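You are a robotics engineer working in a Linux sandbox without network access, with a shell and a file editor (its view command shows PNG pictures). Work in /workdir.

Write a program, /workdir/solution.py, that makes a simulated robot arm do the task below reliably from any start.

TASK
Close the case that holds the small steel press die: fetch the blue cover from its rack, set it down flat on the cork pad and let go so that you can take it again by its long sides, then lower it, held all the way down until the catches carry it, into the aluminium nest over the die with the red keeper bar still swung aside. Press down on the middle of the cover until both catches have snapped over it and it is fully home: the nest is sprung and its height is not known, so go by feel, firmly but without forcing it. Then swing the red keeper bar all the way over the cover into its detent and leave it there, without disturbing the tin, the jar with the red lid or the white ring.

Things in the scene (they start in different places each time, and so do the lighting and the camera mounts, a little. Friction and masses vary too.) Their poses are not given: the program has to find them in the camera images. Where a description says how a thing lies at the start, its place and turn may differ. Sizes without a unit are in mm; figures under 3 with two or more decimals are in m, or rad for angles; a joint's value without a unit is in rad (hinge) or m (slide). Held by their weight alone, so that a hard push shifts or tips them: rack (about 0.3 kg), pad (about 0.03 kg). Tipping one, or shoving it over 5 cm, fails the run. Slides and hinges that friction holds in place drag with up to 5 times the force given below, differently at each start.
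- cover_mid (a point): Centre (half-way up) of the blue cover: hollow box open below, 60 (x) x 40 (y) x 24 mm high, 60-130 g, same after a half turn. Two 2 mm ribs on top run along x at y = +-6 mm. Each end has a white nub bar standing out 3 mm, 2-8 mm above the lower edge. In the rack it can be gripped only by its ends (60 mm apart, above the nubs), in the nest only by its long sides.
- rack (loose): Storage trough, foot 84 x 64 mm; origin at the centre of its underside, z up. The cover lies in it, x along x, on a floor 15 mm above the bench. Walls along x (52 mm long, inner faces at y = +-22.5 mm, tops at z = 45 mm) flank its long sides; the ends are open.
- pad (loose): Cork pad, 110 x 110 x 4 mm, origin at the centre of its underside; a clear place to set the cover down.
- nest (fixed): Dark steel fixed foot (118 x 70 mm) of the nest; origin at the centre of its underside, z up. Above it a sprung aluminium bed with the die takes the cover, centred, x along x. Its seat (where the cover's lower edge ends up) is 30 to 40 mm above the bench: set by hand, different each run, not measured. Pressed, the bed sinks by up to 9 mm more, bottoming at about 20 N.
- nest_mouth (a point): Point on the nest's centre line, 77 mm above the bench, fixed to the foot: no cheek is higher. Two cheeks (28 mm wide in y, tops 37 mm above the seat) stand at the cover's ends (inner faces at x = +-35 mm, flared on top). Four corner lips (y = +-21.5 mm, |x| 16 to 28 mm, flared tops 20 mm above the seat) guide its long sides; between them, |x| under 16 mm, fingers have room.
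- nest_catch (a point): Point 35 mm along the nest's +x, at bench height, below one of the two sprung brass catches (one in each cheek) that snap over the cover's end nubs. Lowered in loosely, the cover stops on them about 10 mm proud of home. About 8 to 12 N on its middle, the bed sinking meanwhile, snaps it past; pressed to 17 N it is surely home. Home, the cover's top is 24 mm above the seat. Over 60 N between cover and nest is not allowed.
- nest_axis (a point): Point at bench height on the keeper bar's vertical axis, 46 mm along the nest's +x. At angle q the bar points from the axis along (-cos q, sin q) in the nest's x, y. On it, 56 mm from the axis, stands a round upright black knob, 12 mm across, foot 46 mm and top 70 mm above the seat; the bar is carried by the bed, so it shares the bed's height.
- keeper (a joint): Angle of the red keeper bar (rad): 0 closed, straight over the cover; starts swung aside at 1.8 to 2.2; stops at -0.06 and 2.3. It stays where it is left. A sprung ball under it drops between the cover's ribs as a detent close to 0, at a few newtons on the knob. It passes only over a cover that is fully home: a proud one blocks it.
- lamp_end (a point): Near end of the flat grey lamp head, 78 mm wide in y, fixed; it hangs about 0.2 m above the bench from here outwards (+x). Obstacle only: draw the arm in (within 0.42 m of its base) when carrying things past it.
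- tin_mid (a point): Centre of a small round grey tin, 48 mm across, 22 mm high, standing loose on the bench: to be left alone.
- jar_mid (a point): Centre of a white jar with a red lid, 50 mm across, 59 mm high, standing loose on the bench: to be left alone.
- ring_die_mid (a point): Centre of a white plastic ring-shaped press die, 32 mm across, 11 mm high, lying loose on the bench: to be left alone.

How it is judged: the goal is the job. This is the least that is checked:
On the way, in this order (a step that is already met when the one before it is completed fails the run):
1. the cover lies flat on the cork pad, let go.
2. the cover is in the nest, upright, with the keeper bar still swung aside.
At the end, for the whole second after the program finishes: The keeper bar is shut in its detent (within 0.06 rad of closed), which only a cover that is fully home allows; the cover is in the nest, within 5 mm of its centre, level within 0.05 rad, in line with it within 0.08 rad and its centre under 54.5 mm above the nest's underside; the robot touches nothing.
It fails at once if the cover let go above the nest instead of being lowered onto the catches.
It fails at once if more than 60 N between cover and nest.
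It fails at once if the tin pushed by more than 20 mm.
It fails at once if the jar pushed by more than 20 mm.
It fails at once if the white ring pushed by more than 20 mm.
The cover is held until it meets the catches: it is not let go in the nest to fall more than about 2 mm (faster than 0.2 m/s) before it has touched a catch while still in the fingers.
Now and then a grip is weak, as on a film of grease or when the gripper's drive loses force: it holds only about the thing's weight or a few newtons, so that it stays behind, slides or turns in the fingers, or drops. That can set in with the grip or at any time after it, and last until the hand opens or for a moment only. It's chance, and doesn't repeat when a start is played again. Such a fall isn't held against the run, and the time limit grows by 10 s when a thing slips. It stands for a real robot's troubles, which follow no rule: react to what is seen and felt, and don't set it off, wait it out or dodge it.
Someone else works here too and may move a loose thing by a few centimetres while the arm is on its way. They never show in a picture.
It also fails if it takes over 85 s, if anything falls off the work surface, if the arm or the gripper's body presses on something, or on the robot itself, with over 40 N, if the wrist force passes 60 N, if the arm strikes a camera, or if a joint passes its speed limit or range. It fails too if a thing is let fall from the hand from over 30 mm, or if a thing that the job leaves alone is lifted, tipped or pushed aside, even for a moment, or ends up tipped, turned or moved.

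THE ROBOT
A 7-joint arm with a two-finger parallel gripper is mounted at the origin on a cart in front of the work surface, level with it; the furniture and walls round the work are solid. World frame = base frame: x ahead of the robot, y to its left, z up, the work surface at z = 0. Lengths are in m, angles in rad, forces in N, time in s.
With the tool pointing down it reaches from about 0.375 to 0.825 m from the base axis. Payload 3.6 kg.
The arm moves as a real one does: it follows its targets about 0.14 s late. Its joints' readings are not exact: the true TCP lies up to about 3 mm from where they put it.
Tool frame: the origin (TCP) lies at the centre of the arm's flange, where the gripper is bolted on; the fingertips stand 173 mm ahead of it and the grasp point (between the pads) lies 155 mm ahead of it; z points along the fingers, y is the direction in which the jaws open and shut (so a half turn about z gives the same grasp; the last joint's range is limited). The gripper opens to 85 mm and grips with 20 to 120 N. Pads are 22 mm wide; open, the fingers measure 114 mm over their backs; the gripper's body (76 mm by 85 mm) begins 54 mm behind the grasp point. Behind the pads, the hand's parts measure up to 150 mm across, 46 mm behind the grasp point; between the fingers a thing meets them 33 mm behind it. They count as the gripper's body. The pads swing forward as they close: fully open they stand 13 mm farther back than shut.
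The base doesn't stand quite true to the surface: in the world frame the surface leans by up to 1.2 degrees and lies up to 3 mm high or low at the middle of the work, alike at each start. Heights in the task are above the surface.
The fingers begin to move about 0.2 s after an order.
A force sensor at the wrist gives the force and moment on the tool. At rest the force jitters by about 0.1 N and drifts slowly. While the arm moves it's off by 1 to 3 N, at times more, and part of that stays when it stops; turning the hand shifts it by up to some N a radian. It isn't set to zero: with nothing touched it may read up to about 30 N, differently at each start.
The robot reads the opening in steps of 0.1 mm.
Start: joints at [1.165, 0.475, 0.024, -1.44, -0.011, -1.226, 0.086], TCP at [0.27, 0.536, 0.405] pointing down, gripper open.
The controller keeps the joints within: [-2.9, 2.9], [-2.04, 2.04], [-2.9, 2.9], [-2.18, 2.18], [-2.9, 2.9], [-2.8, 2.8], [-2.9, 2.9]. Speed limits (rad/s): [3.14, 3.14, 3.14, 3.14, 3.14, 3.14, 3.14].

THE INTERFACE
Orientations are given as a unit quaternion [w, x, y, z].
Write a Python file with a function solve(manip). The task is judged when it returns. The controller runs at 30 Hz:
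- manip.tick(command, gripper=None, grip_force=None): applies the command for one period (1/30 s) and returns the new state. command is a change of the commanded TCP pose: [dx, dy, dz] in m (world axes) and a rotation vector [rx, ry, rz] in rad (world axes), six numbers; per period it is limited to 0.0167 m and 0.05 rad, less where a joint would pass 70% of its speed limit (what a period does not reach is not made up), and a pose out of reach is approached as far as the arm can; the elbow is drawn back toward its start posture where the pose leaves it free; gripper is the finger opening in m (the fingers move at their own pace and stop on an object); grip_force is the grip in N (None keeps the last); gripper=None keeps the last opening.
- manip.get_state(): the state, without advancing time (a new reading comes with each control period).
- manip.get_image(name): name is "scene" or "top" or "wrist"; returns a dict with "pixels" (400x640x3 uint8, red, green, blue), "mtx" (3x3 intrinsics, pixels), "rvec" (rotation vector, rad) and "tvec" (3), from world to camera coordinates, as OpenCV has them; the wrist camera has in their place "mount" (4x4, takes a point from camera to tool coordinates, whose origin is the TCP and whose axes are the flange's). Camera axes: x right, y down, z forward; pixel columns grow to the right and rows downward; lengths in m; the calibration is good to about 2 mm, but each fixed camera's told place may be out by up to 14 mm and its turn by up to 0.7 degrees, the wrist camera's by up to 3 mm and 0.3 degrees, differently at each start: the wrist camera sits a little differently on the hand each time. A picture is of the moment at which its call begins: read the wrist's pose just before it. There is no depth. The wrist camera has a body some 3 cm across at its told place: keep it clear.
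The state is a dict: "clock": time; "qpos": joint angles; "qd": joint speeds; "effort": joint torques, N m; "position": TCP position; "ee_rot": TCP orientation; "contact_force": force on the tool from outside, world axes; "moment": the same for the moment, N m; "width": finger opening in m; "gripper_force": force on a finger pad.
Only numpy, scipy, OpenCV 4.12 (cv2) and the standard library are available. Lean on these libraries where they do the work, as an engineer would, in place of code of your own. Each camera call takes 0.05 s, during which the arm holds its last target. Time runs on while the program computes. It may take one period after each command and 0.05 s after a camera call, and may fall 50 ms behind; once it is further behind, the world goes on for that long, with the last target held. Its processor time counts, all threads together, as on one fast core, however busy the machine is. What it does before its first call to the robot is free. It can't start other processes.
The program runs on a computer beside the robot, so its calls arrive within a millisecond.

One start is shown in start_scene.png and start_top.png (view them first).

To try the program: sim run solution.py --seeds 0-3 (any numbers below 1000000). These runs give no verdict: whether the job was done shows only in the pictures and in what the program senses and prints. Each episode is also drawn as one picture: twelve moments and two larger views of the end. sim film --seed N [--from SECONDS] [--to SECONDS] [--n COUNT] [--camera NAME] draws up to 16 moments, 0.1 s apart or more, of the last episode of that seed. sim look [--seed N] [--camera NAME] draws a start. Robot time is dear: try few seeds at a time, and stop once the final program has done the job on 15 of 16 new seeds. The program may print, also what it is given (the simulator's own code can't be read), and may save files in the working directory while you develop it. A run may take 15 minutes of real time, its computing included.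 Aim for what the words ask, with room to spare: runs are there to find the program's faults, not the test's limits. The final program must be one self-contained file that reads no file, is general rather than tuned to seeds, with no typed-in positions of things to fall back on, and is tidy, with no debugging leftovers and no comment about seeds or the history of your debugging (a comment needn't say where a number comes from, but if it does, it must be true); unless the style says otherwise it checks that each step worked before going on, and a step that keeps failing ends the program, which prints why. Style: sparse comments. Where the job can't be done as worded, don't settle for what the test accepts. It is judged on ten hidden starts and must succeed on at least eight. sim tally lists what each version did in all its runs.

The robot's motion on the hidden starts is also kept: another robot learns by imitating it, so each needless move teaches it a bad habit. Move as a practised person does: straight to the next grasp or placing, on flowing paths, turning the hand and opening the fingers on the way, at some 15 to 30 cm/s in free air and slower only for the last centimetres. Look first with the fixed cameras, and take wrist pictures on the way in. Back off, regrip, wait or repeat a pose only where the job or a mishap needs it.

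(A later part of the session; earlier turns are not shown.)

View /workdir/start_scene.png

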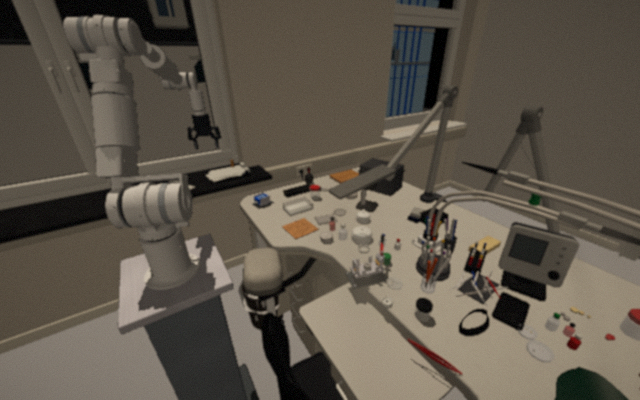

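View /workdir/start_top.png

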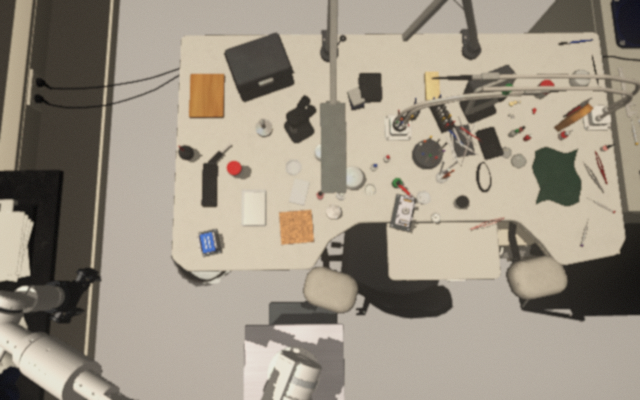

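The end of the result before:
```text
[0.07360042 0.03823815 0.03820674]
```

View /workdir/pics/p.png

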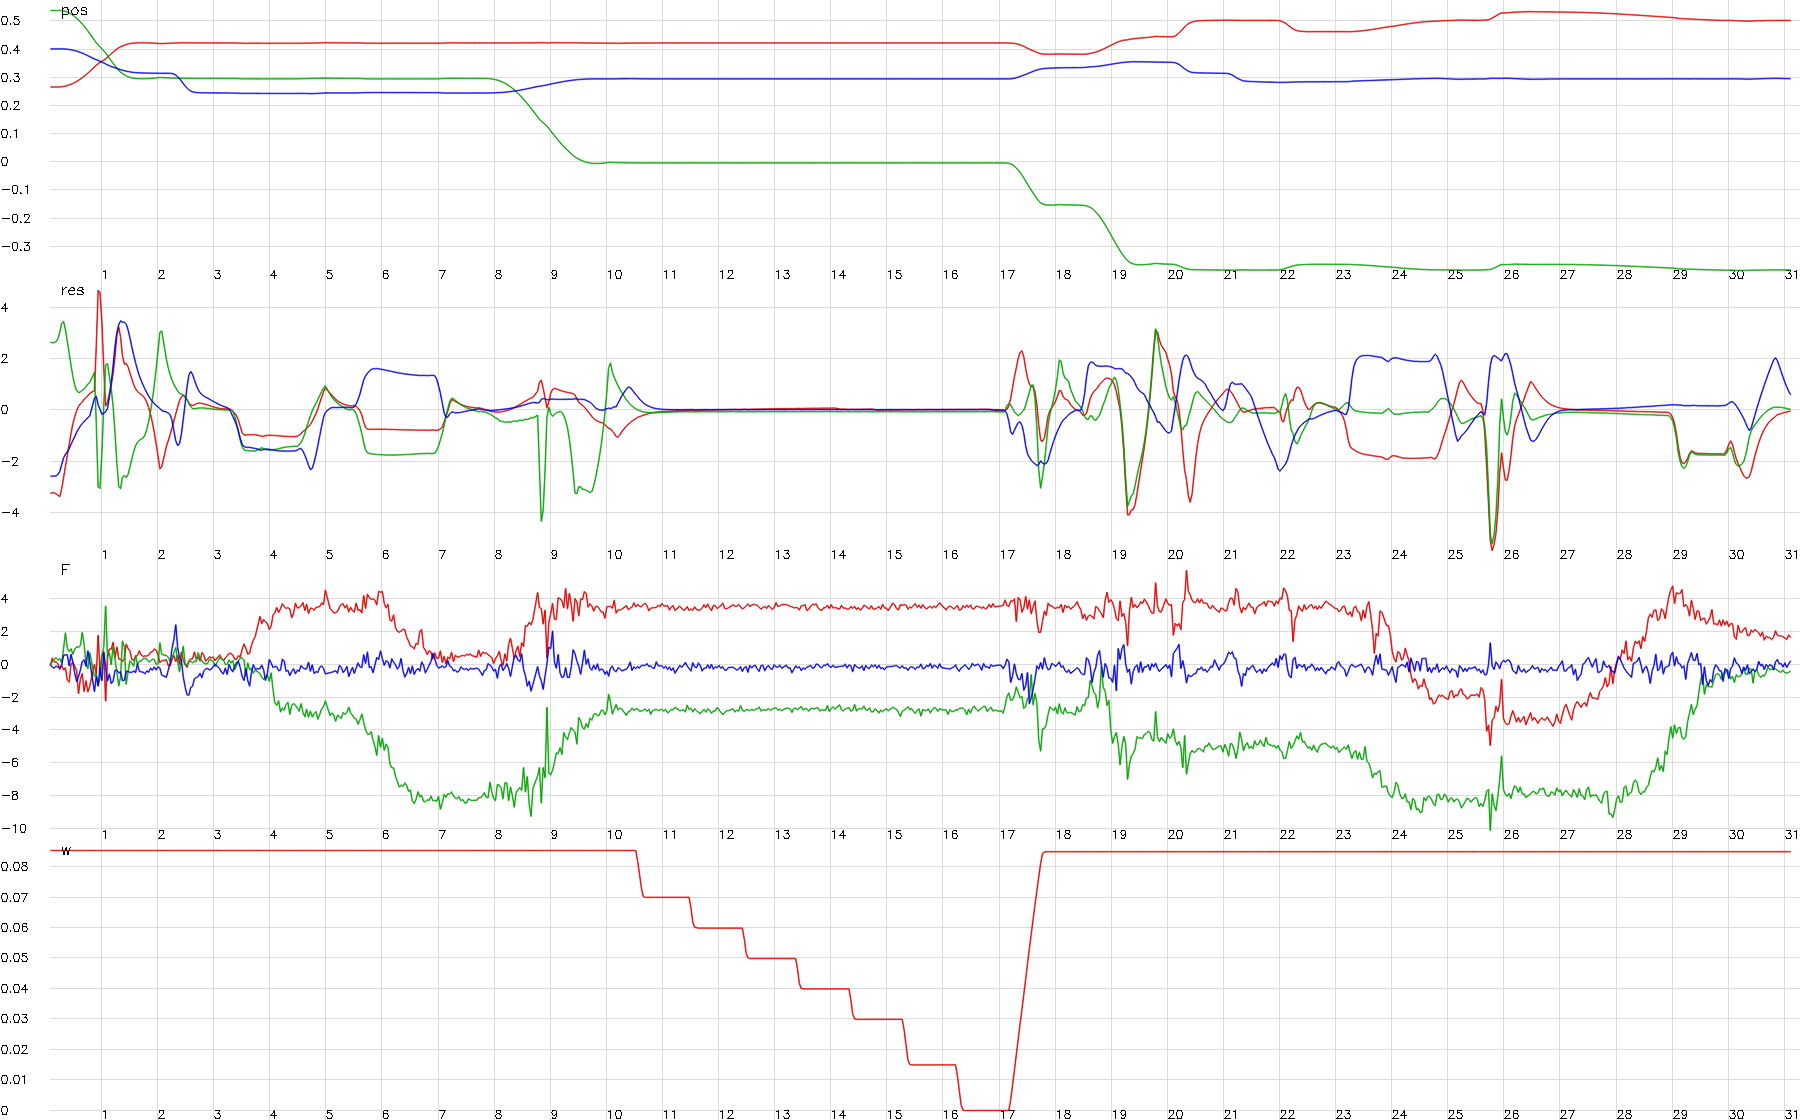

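```bash
cd /workdir; cat > dev/touch.py <<'E'
import numpy as np, pickle, time
from scipy.spatial.transform import Rotation as Rot
def down(yaw): return Rot.from_euler('z',yaw)*Rot.from_euler('x',np.pi)
def solve(m):
    np.set_printoptions(precision=4,suppress=True)
    for i in range(14):
        m.get_image('top'); s=m.get_state(); print(round(s['clock'],2),s['position'])
    for i in range(15):
        s=m.tick(np.zeros(6)); print(round(s['clock'],2),s['position'],s['ee_rot'])
    st={'p':s['position'].copy(),'R':Rot.from_quat(s['ee_rot'],scalar_first=True),'s':s}
    def tick(p,R,g=None):
        s=m.tick(np.r_[p-st['p'],(R*st['R'].inv()).as_rotvec()],g); st.update(p=p,R=R,s=s); return s
    def go(p,yaw,g=0,v=.2):
        p=np.array(p)+[0,0,.173]; p0=st['p']; R0=st['R']; rv=(down(np.radians(yaw))*R0.inv()).as_rotvec()
        n=int(30*max(np.linalg.norm(p-p0)/v,np.linalg.norm(rv)/.75,.5))
        for i in range(1,n+1):
            u=i/n; u=u*u*u*(10-15*u+6*u*u)
            tick(p0+(p-p0)*u,Rot.from_rotvec(rv*u)*R0,g)
    def touch(x,y,yaw):
        go((x,y,.07),yaw); go((x,y,.018),yaw)
        f0=np.mean([tick(st['p'],st['R'])['contact_force'][2] for i in range(10)][5:]); h=[]
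        while True:
            s=tick(st['p']-[0,0,.0005],st['R']); f=s['contact_force'][2]-f0; h.append((s['position'][2]-.173,st['p'][2]-.173,f))
            if f>4 or st['p'][2]<.155: break
        for i in range(6): s=tick(st['p'],st['R']); h.append((s['position'][2]-.173,st['p'][2]-.173,s['contact_force'][2]-f0))
        print('touch',s['position']); print((np.array(h[-12:])*[1e3,1e3,1]).round(2).T)
        go((x,y,.07),yaw)
    go((.4,.25,.12),30)
    touch(.38,.15,0); touch(.66,.10,30); touch(.52,.23,30); go((.38,-.15,.07),-30); touch(.52,-.265,-90)
E
sim run dev/touch.py --seeds 0
for s in $(seq 6 35); do f=$(sim look --seed $s --camera wrist | awk '{print $2}'); mv $f looks/wrist_$s.png; done
```

```text
seed 0: ran (21.77 s)
  peaks (forces smoothed over 0.04 s; joint_speed as a share of its limit): {'wrist_N': 41.38, 'joint_speed': 0.37}
  printed:
    0.05 [0.2668 0.5385 0.4021]
    0.1 [0.2668 0.5385 0.4021]
    0.15 [0.2668 0.5385 0.4021]
    0.2 [0.2668 0.5385 0.4021]
    0.25 [0.2668 0.5385 0.4021]
    0.3 [0.2668 0.5385 0.4021]
    0.35 [0.2668 0.5385 0.4021]
    0.4 [0.2668 0.5385 0.4021]
    0.45 [0.2668 0.5385 0.4021]
    0.5 [0.2668 0.5385 0.4021]
    0.55 [0.2668 0.5385 0.4021]
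    0.6 [0.2668 0.5385 0.4021]
    0.65 [0.2668 0.5385 0.4021]
    0.7 [0.2668 0.5385 0.4021]
    0.73 [0.2668 0.5385 0.4021] [-0.0013  0.8497  0.5272 -0.0021]
    0.77 [0.2668 0.5385 0.4021] [-0.0013  0.8497  0.5272 -0.0021]
    0.8 [0.2668 0.5385 0.4021] [-0.0013  0.8497  0.5272 -0.0021]
    0.83 [0.2668 0.5385 0.4021] [-0.0013  0.8497  0.5272 -0.0021]
    0.87 [0.2668 0.5385 0.4021] [-0.0013  0.8497  0.5272 -0.0021]
    0.9 [0.2668 0.5385 0.4021] [-0.0013  0.8497  0.5272 -0.0021]
    0.93 [0.2668 0.5385 0.4021] [-0.0013  0.8497  0.5272 -0.0021]
    0.97 [0.2668 0.5385 0.4021] [-0.0013  0.8497  0.5272 -0.0021]
    1.0 [0.2668 0.5385 0.4021] [-0.0013  0.8497  0.5272 -0.0021]
    1.03 [0.2668 0.5385 0.4021] [-0.0013  0.8497  0.5272 -0.0021]
    1.07 [0.2668 0.5385 0.4021] [-0.0013  0.8497  0.5272 -0.0021]
    1.1 [0.2668 0.5385 0.4021] [-0.0013  0.8497  0.5272 -0.0021]
    1.13 [0.2668 0.5385 0.4021] [-0.0013  0.8497  0.5272 -0.0021]
    1.17 [0.2668 0.5385 0.4021] [-0.0013  0.8497  0.5272 -0.0021]
    1.2 [0.2668 0.5385 0.4021] [-0.0013  0.8497  0.5272 -0.0021]
    touch [0.3833 0.1472 0.1788]
    [[ 8.05  7.55  7.05  6.55  6.05  5.91  5.85  5.81  5.79  5.78  5.77  5.77]
     [ 3.5   3.    2.5   2.    1.5   1.    1.    1.    1.    1.    1.    1.  ]
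     [ 0.01  0.22 -0.3  -0.06  2.58 18.26 27.4  33.59 36.88 38.69 39.81 40.17]]
    touch [0.6634 0.0974 0.1775]
    [[ 7.06  6.56  6.06  5.55  5.05  4.6   4.58  4.55  4.54  4.54  4.54  4.52]
     [ 2.5   2.    1.5   1.    0.5  -0.   -0.   -0.   -0.   -0.   -0.   -0.  ]
     [-0.04 -0.28 -0.46  0.01  0.31  7.28  6.4  10.32 10.79 10.54 10.77 12.38]]
    touch [0.5232 0.2275 0.1797]
    [[ 9.05  8.54  8.05  7.55  7.04  6.89  6.79  6.76  6.75  6.74  6.74  6.74]
     [ 4.5   4.    3.5   3.    2.5   2.    2.    2.    2.    2.    2.    2.  ]
     [ 0.23  0.43  0.33  0.    0.62  6.29 15.56 18.4  19.2  20.3  20.84 21.2 ]]
    touch [ 0.5239 -0.2679  0.1718]
    [[ 0.77  0.39  0.02 -0.34 -0.7  -0.82 -0.93 -1.   -1.06 -1.12 -1.17 -1.2 ]
     [-5.   -5.5  -6.   -6.5  -7.   -7.5  -7.5  -7.5  -7.5  -7.5  -7.5  -7.5 ]
     [-0.2  -0.03 -0.27 -0.4   0.25  4.07 12.16 18.31 24.76 31.22 37.41 41.84]]
seed 0 drawn, picture: /workdir/pics/film_8_0.png
1 run
```

```bash
cd /workdir; cat > dev/fing.py <<'E'
import cv2,numpy as np,glob,pickle
np.set_printoptions(precision=2,suppress=True,linewidth=200)
S=[pickle.load(open(f,'rb'))['wrist'] for f in sorted(glob.glob('data/start_*.pkl'))]
K=S[0]['mtx'];M=S[0]['mount'];Ti=np.linalg.inv(M)
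ims=[s['pixels'] for s in S]+[cv2.imread('looks/wrist_%d.png'%s)[...,::-1] for s in range(6,36)]
def proj(P):
    p=(np.asarray(P)@Ti[:3,:3].T+Ti[:3,3])@K.T; return p[...,:2]/p[...,2:]
segs={'Ltop':((.011,-.0445,.16),(.011,-.0485,.16),(0,-1)),'Rtop':((.011,.0445,.16),(.011,.0485,.16),(0,-1)),
'Lin':((.002,-.0427,.16),(-.008,-.0427,.16),(1,0)),'Rin':((.006,.0427,.16),(-.006,.0427,.16),(-1,0)),
'Rlow':((-.011,.0427,.154),(-.011,.0427,.135),(-1,1)),'Llow':((-.011,-.0427,.153),(-.011,-.0427,.143),(1,0))}
A=[]
for im in ims:
    g=im.astype(np.float32).mean(2); row=[]
    for k,(a,b,h) in segs.items():
        uv=proj(np.linspace(a,b,8)); t=uv[-1]-uv[0]; n=np.array([t[1],-t[0]])/np.linalg.norm(t); n*=np.sign(n@h)
        s=np.arange(-13,13.01,.25); p=(uv[:,None]+n*s[:,None]).astype(np.float32)
        pr=cv2.remap(g,p[...,0],p[...,1],cv2.INTER_LINEAR); gr=pr[:,4:]-pr[:,:-4]
        gr=cv2.GaussianBlur(gr,(7,1),1.5)
        row.append(np.median(s[2:-2][gr.argmax(1)]))
    A.append(row)
A=np.array(A);print(list(segs));print(A);print(A.mean(0),A.std(0),np.median(A,0))
E
python3 dev/fing.py
```

```text
['Ltop', 'Rtop', 'Lin', 'Rin', 'Rlow', 'Llow']
[[-5.5  -4.75 -2.88  1.5   2.25 -2.  ]
 [-6.25 -5.88  3.   -4.5  -2.25  4.  ]
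 [-6.25 -6.38  2.12 -2.75  0.    3.  ]
 [-3.38 -3.12  0.88 -3.5  -3.12  1.38]
 [ 0.75  1.    2.    0.   -3.5   1.25]
 [ 2.5   2.    2.88 -2.5  -6.38  1.5 ]
 [-4.25 -4.5   2.38 -6.   -4.25  3.12]
 [-3.5  -3.   -0.62 -1.25 -1.25 -0.38]
 [-4.5  -4.75 -1.12 -1.    0.5  -0.62]
 [-3.25 -3.25  3.38 -5.25 -4.38  3.5 ]
 [-4.25 -4.   -1.88  3.    3.   -1.5 ]
 [-6.25 -6.25  3.12 -3.   -0.75  4.  ]
 [-2.5  -2.5   0.25 -3.5  -3.5   0.25]
 [-3.25 -4.12  4.   -6.5  -4.75  4.25]
 [-5.25 -5.25  2.38 -3.75 -2.    3.38]
 [-3.5  -3.25 -4.62  1.5   1.5  -4.38]
 [-6.25 -7.   -0.25 -2.75  0.5   1.  ]
 [-0.25 -1.25 -0.25 -3.12 -3.75 -0.75]
 [-7.25 -7.88  1.62 -5.   -0.75  2.88]
 [-3.25 -4.25 -1.75  0.75  1.5  -1.5 ]
 [-3.25 -3.    1.25 -3.25 -3.    1.5 ]
 [-1.5  -1.5   1.   -3.25 -4.    0.88]
 [-3.25 -3.25  2.25 -2.   -2.    2.5 ]
 [-5.25 -6.25  1.   -5.   -2.    2.  ]
 [ 2.5   3.   -3.12  3.25 -2.   -4.5 ]
 [-5.38 -4.5  -2.38  1.25  2.25 -1.75]
 [-7.5  -7.75 -0.12 -1.75  1.5   1.25]
 [-1.5  -1.5   4.88 -4.75 -5.5   4.62]
 [ 0.5   0.75 -1.12  1.25 -2.   -2.12]
 [-7.25 -6.25  1.25 -3.75 -1.25  2.5 ]
 [-4.25 -4.25  1.88 -0.88 -0.5   2.25]
 [ 0.62 -1.    5.   -6.75 -7.75  4.62]
 [-3.5  -3.75  0.12 -2.75 -2.    0.25]
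 [ 2.5   2.25  1.75 -1.88 -5.75  0.  ]
 [-6.5  -6.25 -1.12 -0.5   1.75 -0.38]
 [-4.25 -3.75  3.   -1.   -1.25  3.5 ]]
[-3.41 -3.48  0.84 -2.2  -1.8   1.1 ] [2.78 2.73 2.25 2.55 2.61 2.37] [-3.5  -3.88  1.12 -2.75 -2.    1.31]
```

```bash
cd /workdir; cat > dev/vis0.py <<'E'
import cv2,numpy as np
from scipy.spatial.transform import Rotation as Rot
def pose(p,R=None):
    T=np.eye(4);T[:3,3]=p
    if R is not None:T[:3,:3]=R.as_matrix()
    return T
BENCH=pose([0,0,.0045],Rot.from_rotvec([.0156,.0019,0]))
def apply(T,P): return np.asarray(P)@T[:3,:3].T+T[:3,3]
class View:
    def __init__(s,px,K,T): s.px,s.K,s.T,s.Ti=px,K,T,np.linalg.inv(T)
    def project(s,P):
        q=apply(s.Ti,P)@s.K.T; return q[...,:2]/q[...,2:]
    def ortho(s,T,hx,hy,res):
        X,Y=np.meshgrid(np.arange(-hx,hx+1e-9,res),np.arange(hy,-hy-1e-9,-res))
        uv=s.project(apply(T,np.dstack([X,Y,0*X]))).astype(np.float32)
        return cv2.remap(s.px,uv,None,cv2.INTER_CUBIC)
    def hit(s,uv,z):
        d=np.c_[uv,np.ones(len(uv))]@np.linalg.inv(s.K).T@s.T[:3,:3].T
        return s.T[:3,3]+d*((z-s.T[2,3])/d[:,2:])
def wv(s,im,off=(0,0,0)):
    return View(im['pixels'],im['mtx'],np.linalg.inv(BENCH)@pose(s['position'],Rot.from_quat(s['ee_rot'],scalar_first=True))@pose(off)@im['mount'])
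E
cat > dev/geo.py <<'E'
import sys;sys.path.insert(0,'dev')
from vis0 import *
import pickle
from scipy.optimize import least_squares
np.set_printoptions(precision=2,suppress=True,linewidth=200)
d=pickle.load(open('data/survey.pkl','rb'))
def holes(mask,amin):
    cs,h=cv2.findContours(mask.astype(np.uint8),cv2.RETR_CCOMP,cv2.CHAIN_APPROX_NONE)
    return [c for c,hh in zip(cs,h[0]) if hh[3]>=0 and cv2.contourArea(c)>amin]
def cen(c): m=cv2.moments(c); return np.array([m['m10'],m['m01']])/m['m00']
obs=[]
for k,(t,s,im) in enumerate(d['ims']):
    r,g,b=cv2.split(im['pixels'].astype(np.float32))
    if 1<=k<=5:
        H=holes((b-r)/(b+r+20)>.25,40); print(k,[cv2.minAreaRect(c) for c in H])
        if len(H)==2: obs.append((k,0,np.mean([cen(c) for c in H],0)))
    if k>=16:
        H=holes((r-g)/(r+g+20)>.25,25); print(k,[cv2.minAreaRect(c) for c in H])
        H=[c for c in H if abs(cen(c)[0]-320)<120]
        if len(H)==1: obs.append((k,1,cen(H[0])))
def res(x):
    out=[]
    for k,j,uv in obs:
        t,s,im=d['ims'][k]; im=dict(im); im['mount']=im['mount']@pose([0,0,0],Rot.from_rotvec(x[9:12]))
        out+=list(wv(s,im,x[6:9]).project(x[3*j:3*j+3])-uv)
    return np.r_[out,x[8]/.002*.3,x[9:12]/.004*.3]
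r=least_squares(res,[.42,.3,.04,.55,-.4,.08,0,0,0,0,0,0]);print(r.x*1e3);print(np.c_[[o[0] for o in obs],r.fun[:-4].reshape(-1,2)])
np.save('data/x.npy',r.x)
E
python3 dev/geo.py
```

```text
1 [((338.4999694824219, 197.0), (46.99999237060547, 5.999999046325684), -0.0), ((338.5, 184.0), (47.0, 6.0), 0.0)]
2 [((339.5, 225.0), (63.0, 8.0), 0.0), ((340.0, 207.0), (64.0, 8.0), 0.0)]
3 [((336.52667236328125, 227.0854034423828), (8.232390403747559, 64.18878173828125), 72.6459732055664), ((330.9930114746094, 209.97781372070312), (8.137333869934082, 65.14517974853516), 72.4075698852539)]
4 [((339.1683044433594, 242.7853546142578), (8.14876937866211, 59.90580368041992), 32.905242919921875), ((323.2359619140625, 234.52247619628906), (8.161983489990234, 61.055877685546875), 32.00538635253906)]
5 [((351.382568359375, 265.22418212890625), (59.01325225830078, 7.719388961791992), 27.645973205566406), ((360.8088684082031, 250.8502960205078), (60.33537292480469, 7.901060581207275), 28.610462188720703)]
16 [((598.9324340820312, 58.4053955078125), (6.393620491027832, 85.4420166015625), 54.462318420410156)]
17 []
18 []
19 [((337.5000305175781, 84.49999237060547), (15.55634880065918, 15.55634880065918), 45.0)]
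20 [((272.2500305175781, 146.25), (13.435027122497559, 14.142135620117188), 45.0)]
21 [((286.0, 237.5), (12.0, 13.0), 0.0)]
22 []
23 []
[ 421.71  314.49   39.53  548.94 -397.03   81.87    1.03   -2.26   -0.07   -0.05    4.      1.46]
[[ 1.    0.33  0.02]
 [ 2.    0.09  0.04]
 [ 3.   -0.01 -0.18]
 [ 4.   -0.34  0.43]
 [ 5.   -0.01 -0.29]
 [19.   -0.02  0.  ]
 [20.    0.03 -0.05]
 [21.    0.02  0.04]]
```

```bash
cd /workdir; cat > dev/geo2.py <<'E'
import sys;sys.path.insert(0,'dev')
from vis0 import *
import pickle
np.set_printoptions(precision=2,suppress=True,linewidth=200)
d=pickle.load(open('data/survey.pkl','rb')); x=np.load('data/x.npy')
def V(k):
    t,s,im=d['ims'][k]; im=dict(im); im['mount']=im['mount']@pose([0,0,0],Rot.from_rotvec(x[9:12])); return wv(s,im,x[6:9])
def cen(c): m=cv2.moments(c); return np.array([m['m10'],m['m01']])/m['m00']
from scipy.optimize import least_squares
obs=[]
for k in range(16,24):
    v=V(k); r,g,b=cv2.split(v.px.astype(np.float32))
    y=(np.minimum(r,g)-b)/(g+b+20)
    n,l,st,c=cv2.connectedComponentsWithStats((y>.15).astype(np.uint8))
    for i in range(1,n):
        p=v.hit(c[i:i+1],.045)[0]
        if st[i,4]>40 and np.linalg.norm(p[:2]-[.508,-.375])<.05: print(k,st[i,4],p*1e3,v.T[:3,3]*1e3); obs.append((k,int(p[0]>.508),c[i]))
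r=least_squares(lambda z:np.ravel([V(k).project(z[3*j:3*j+3])-uv for k,j,uv in obs]),[.48,-.36,.04,.53,-.39,.04]);print(r.x*1e3,r.fun)
a,b=r.x[:3],r.x[3:]; yaw=np.arctan2(*(x[3:5]-a[:2])[::-1]); print(np.degrees(yaw),np.degrees(np.arctan2(*(b-a)[1::-1])))
c=x[3:5]-.046*np.array([np.cos(yaw),np.sin(yaw)]);print(c,(a+b)/2)
def grid(o,hx,hy,res):
    o=(255*(o/255.)**.6).astype(np.uint8)
    for g in np.arange(-.1,.101,.01):
        u=int(round((g+hx)/res));w=int(round((hy-g)/res))
        if 0<=u<o.shape[1]: o[::3,u]=(0,255,255) if abs(g)>1e-6 else (255,0,255)
        if 0<=w<o.shape[0]: o[w,::3]=(0,255,255) if abs(g)>1e-6 else (255,0,255)
    return o
rows=[]
for k in (19,21,23,16):
    rows.append(np.hstack([grid(V(k).ortho(pose([*c,z],Rot.from_euler('z',yaw)),.06,.04,.0002),.06,.04,.0002) for z in (.008,.034,r.x[2])]))
cv2.imwrite('pics/z.png',np.vstack(rows)[...,::-1])
rows=[]
for k in (18,19,22,23):
    rows.append(np.hstack([grid(V(k).ortho(pose([*x[3:5],z],Rot.from_euler('z',yaw+np.pi-2.1))@pose([.028,0,0]),.045,.02,.00015),.045,.02,.00015) for z in (.080,.104)]+[grid(V(k-17 if k<20 else k-18).ortho(pose([*x[:2],.039],Rot.from_euler('z',-.55)),.045,.02,.00015),.045,.02,.00015)]))
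cv2.imwrite('pics/z2.png',np.vstack(rows)[...,::-1])
E
python3 dev/geo2.py
```

View /workdir/pics/z.png

View /workdir/pics/z2.png

```text
16 145 [ 537.96 -390.51   45.  ] [ 521.74 -359.    326.88]
16 117 [ 479.03 -359.15   45.  ] [ 521.74 -359.    326.88]
17 47 [ 536.32 -390.37   45.  ] [ 577.79 -395.15  288.75]
17 166 [ 478.59 -359.49   45.  ] [ 577.79 -395.15  288.75]
18 46 [ 536.54 -389.37   45.  ] [ 577.61 -395.7   256.84]
18 227 [ 478.6  -359.47   45.  ] [ 577.61 -395.7   256.84]
19 227 [ 537.71 -390.77   45.  ] [ 537.86 -375.28  257.71]
19 211 [ 478.82 -359.25   45.  ] [ 537.86 -375.28  257.71]
20 157 [ 537.12 -391.16   45.  ] [ 528.4  -422.65  264.74]
20 197 [ 478.53 -359.62   45.  ] [ 528.4  -422.65  264.74]
21 175 [ 478.27 -360.35   45.  ] [ 486.3  -453.69  268.51]
21 148 [ 537.4  -391.42   45.  ] [ 486.3  -453.69  268.51]
22 199 [ 478.68 -360.44   45.  ] [ 491.81 -423.01  267.94]
22 165 [ 537.53 -392.08   45.  ] [ 491.81 -423.01  267.94]
23 165 [ 537.8  -390.26   45.  ] [ 544.21 -313.91  267.56]
23 166 [ 478.92 -358.91   45.  ] [ 544.21 -313.91  267.56]
[ 478.29 -359.36   43.32  537.32 -390.73   44.61] [ 0.4   0.64  0.35  0.37 -0.24 -1.25 -0.1  -0.38  1.   -1.84 -0.1  -0.54  0.18  0.53  0.28 -0.08 -0.4   0.33 -0.04 -0.29  0.07  0.33  0.52  0.45  0.81  0.21  1.44  0.71 -0.1   0.68 -0.01  0.19]
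-28.068060196398832 -27.993838952745175
[ 0.51 -0.38] [ 0.51 -0.38  0.04]
```

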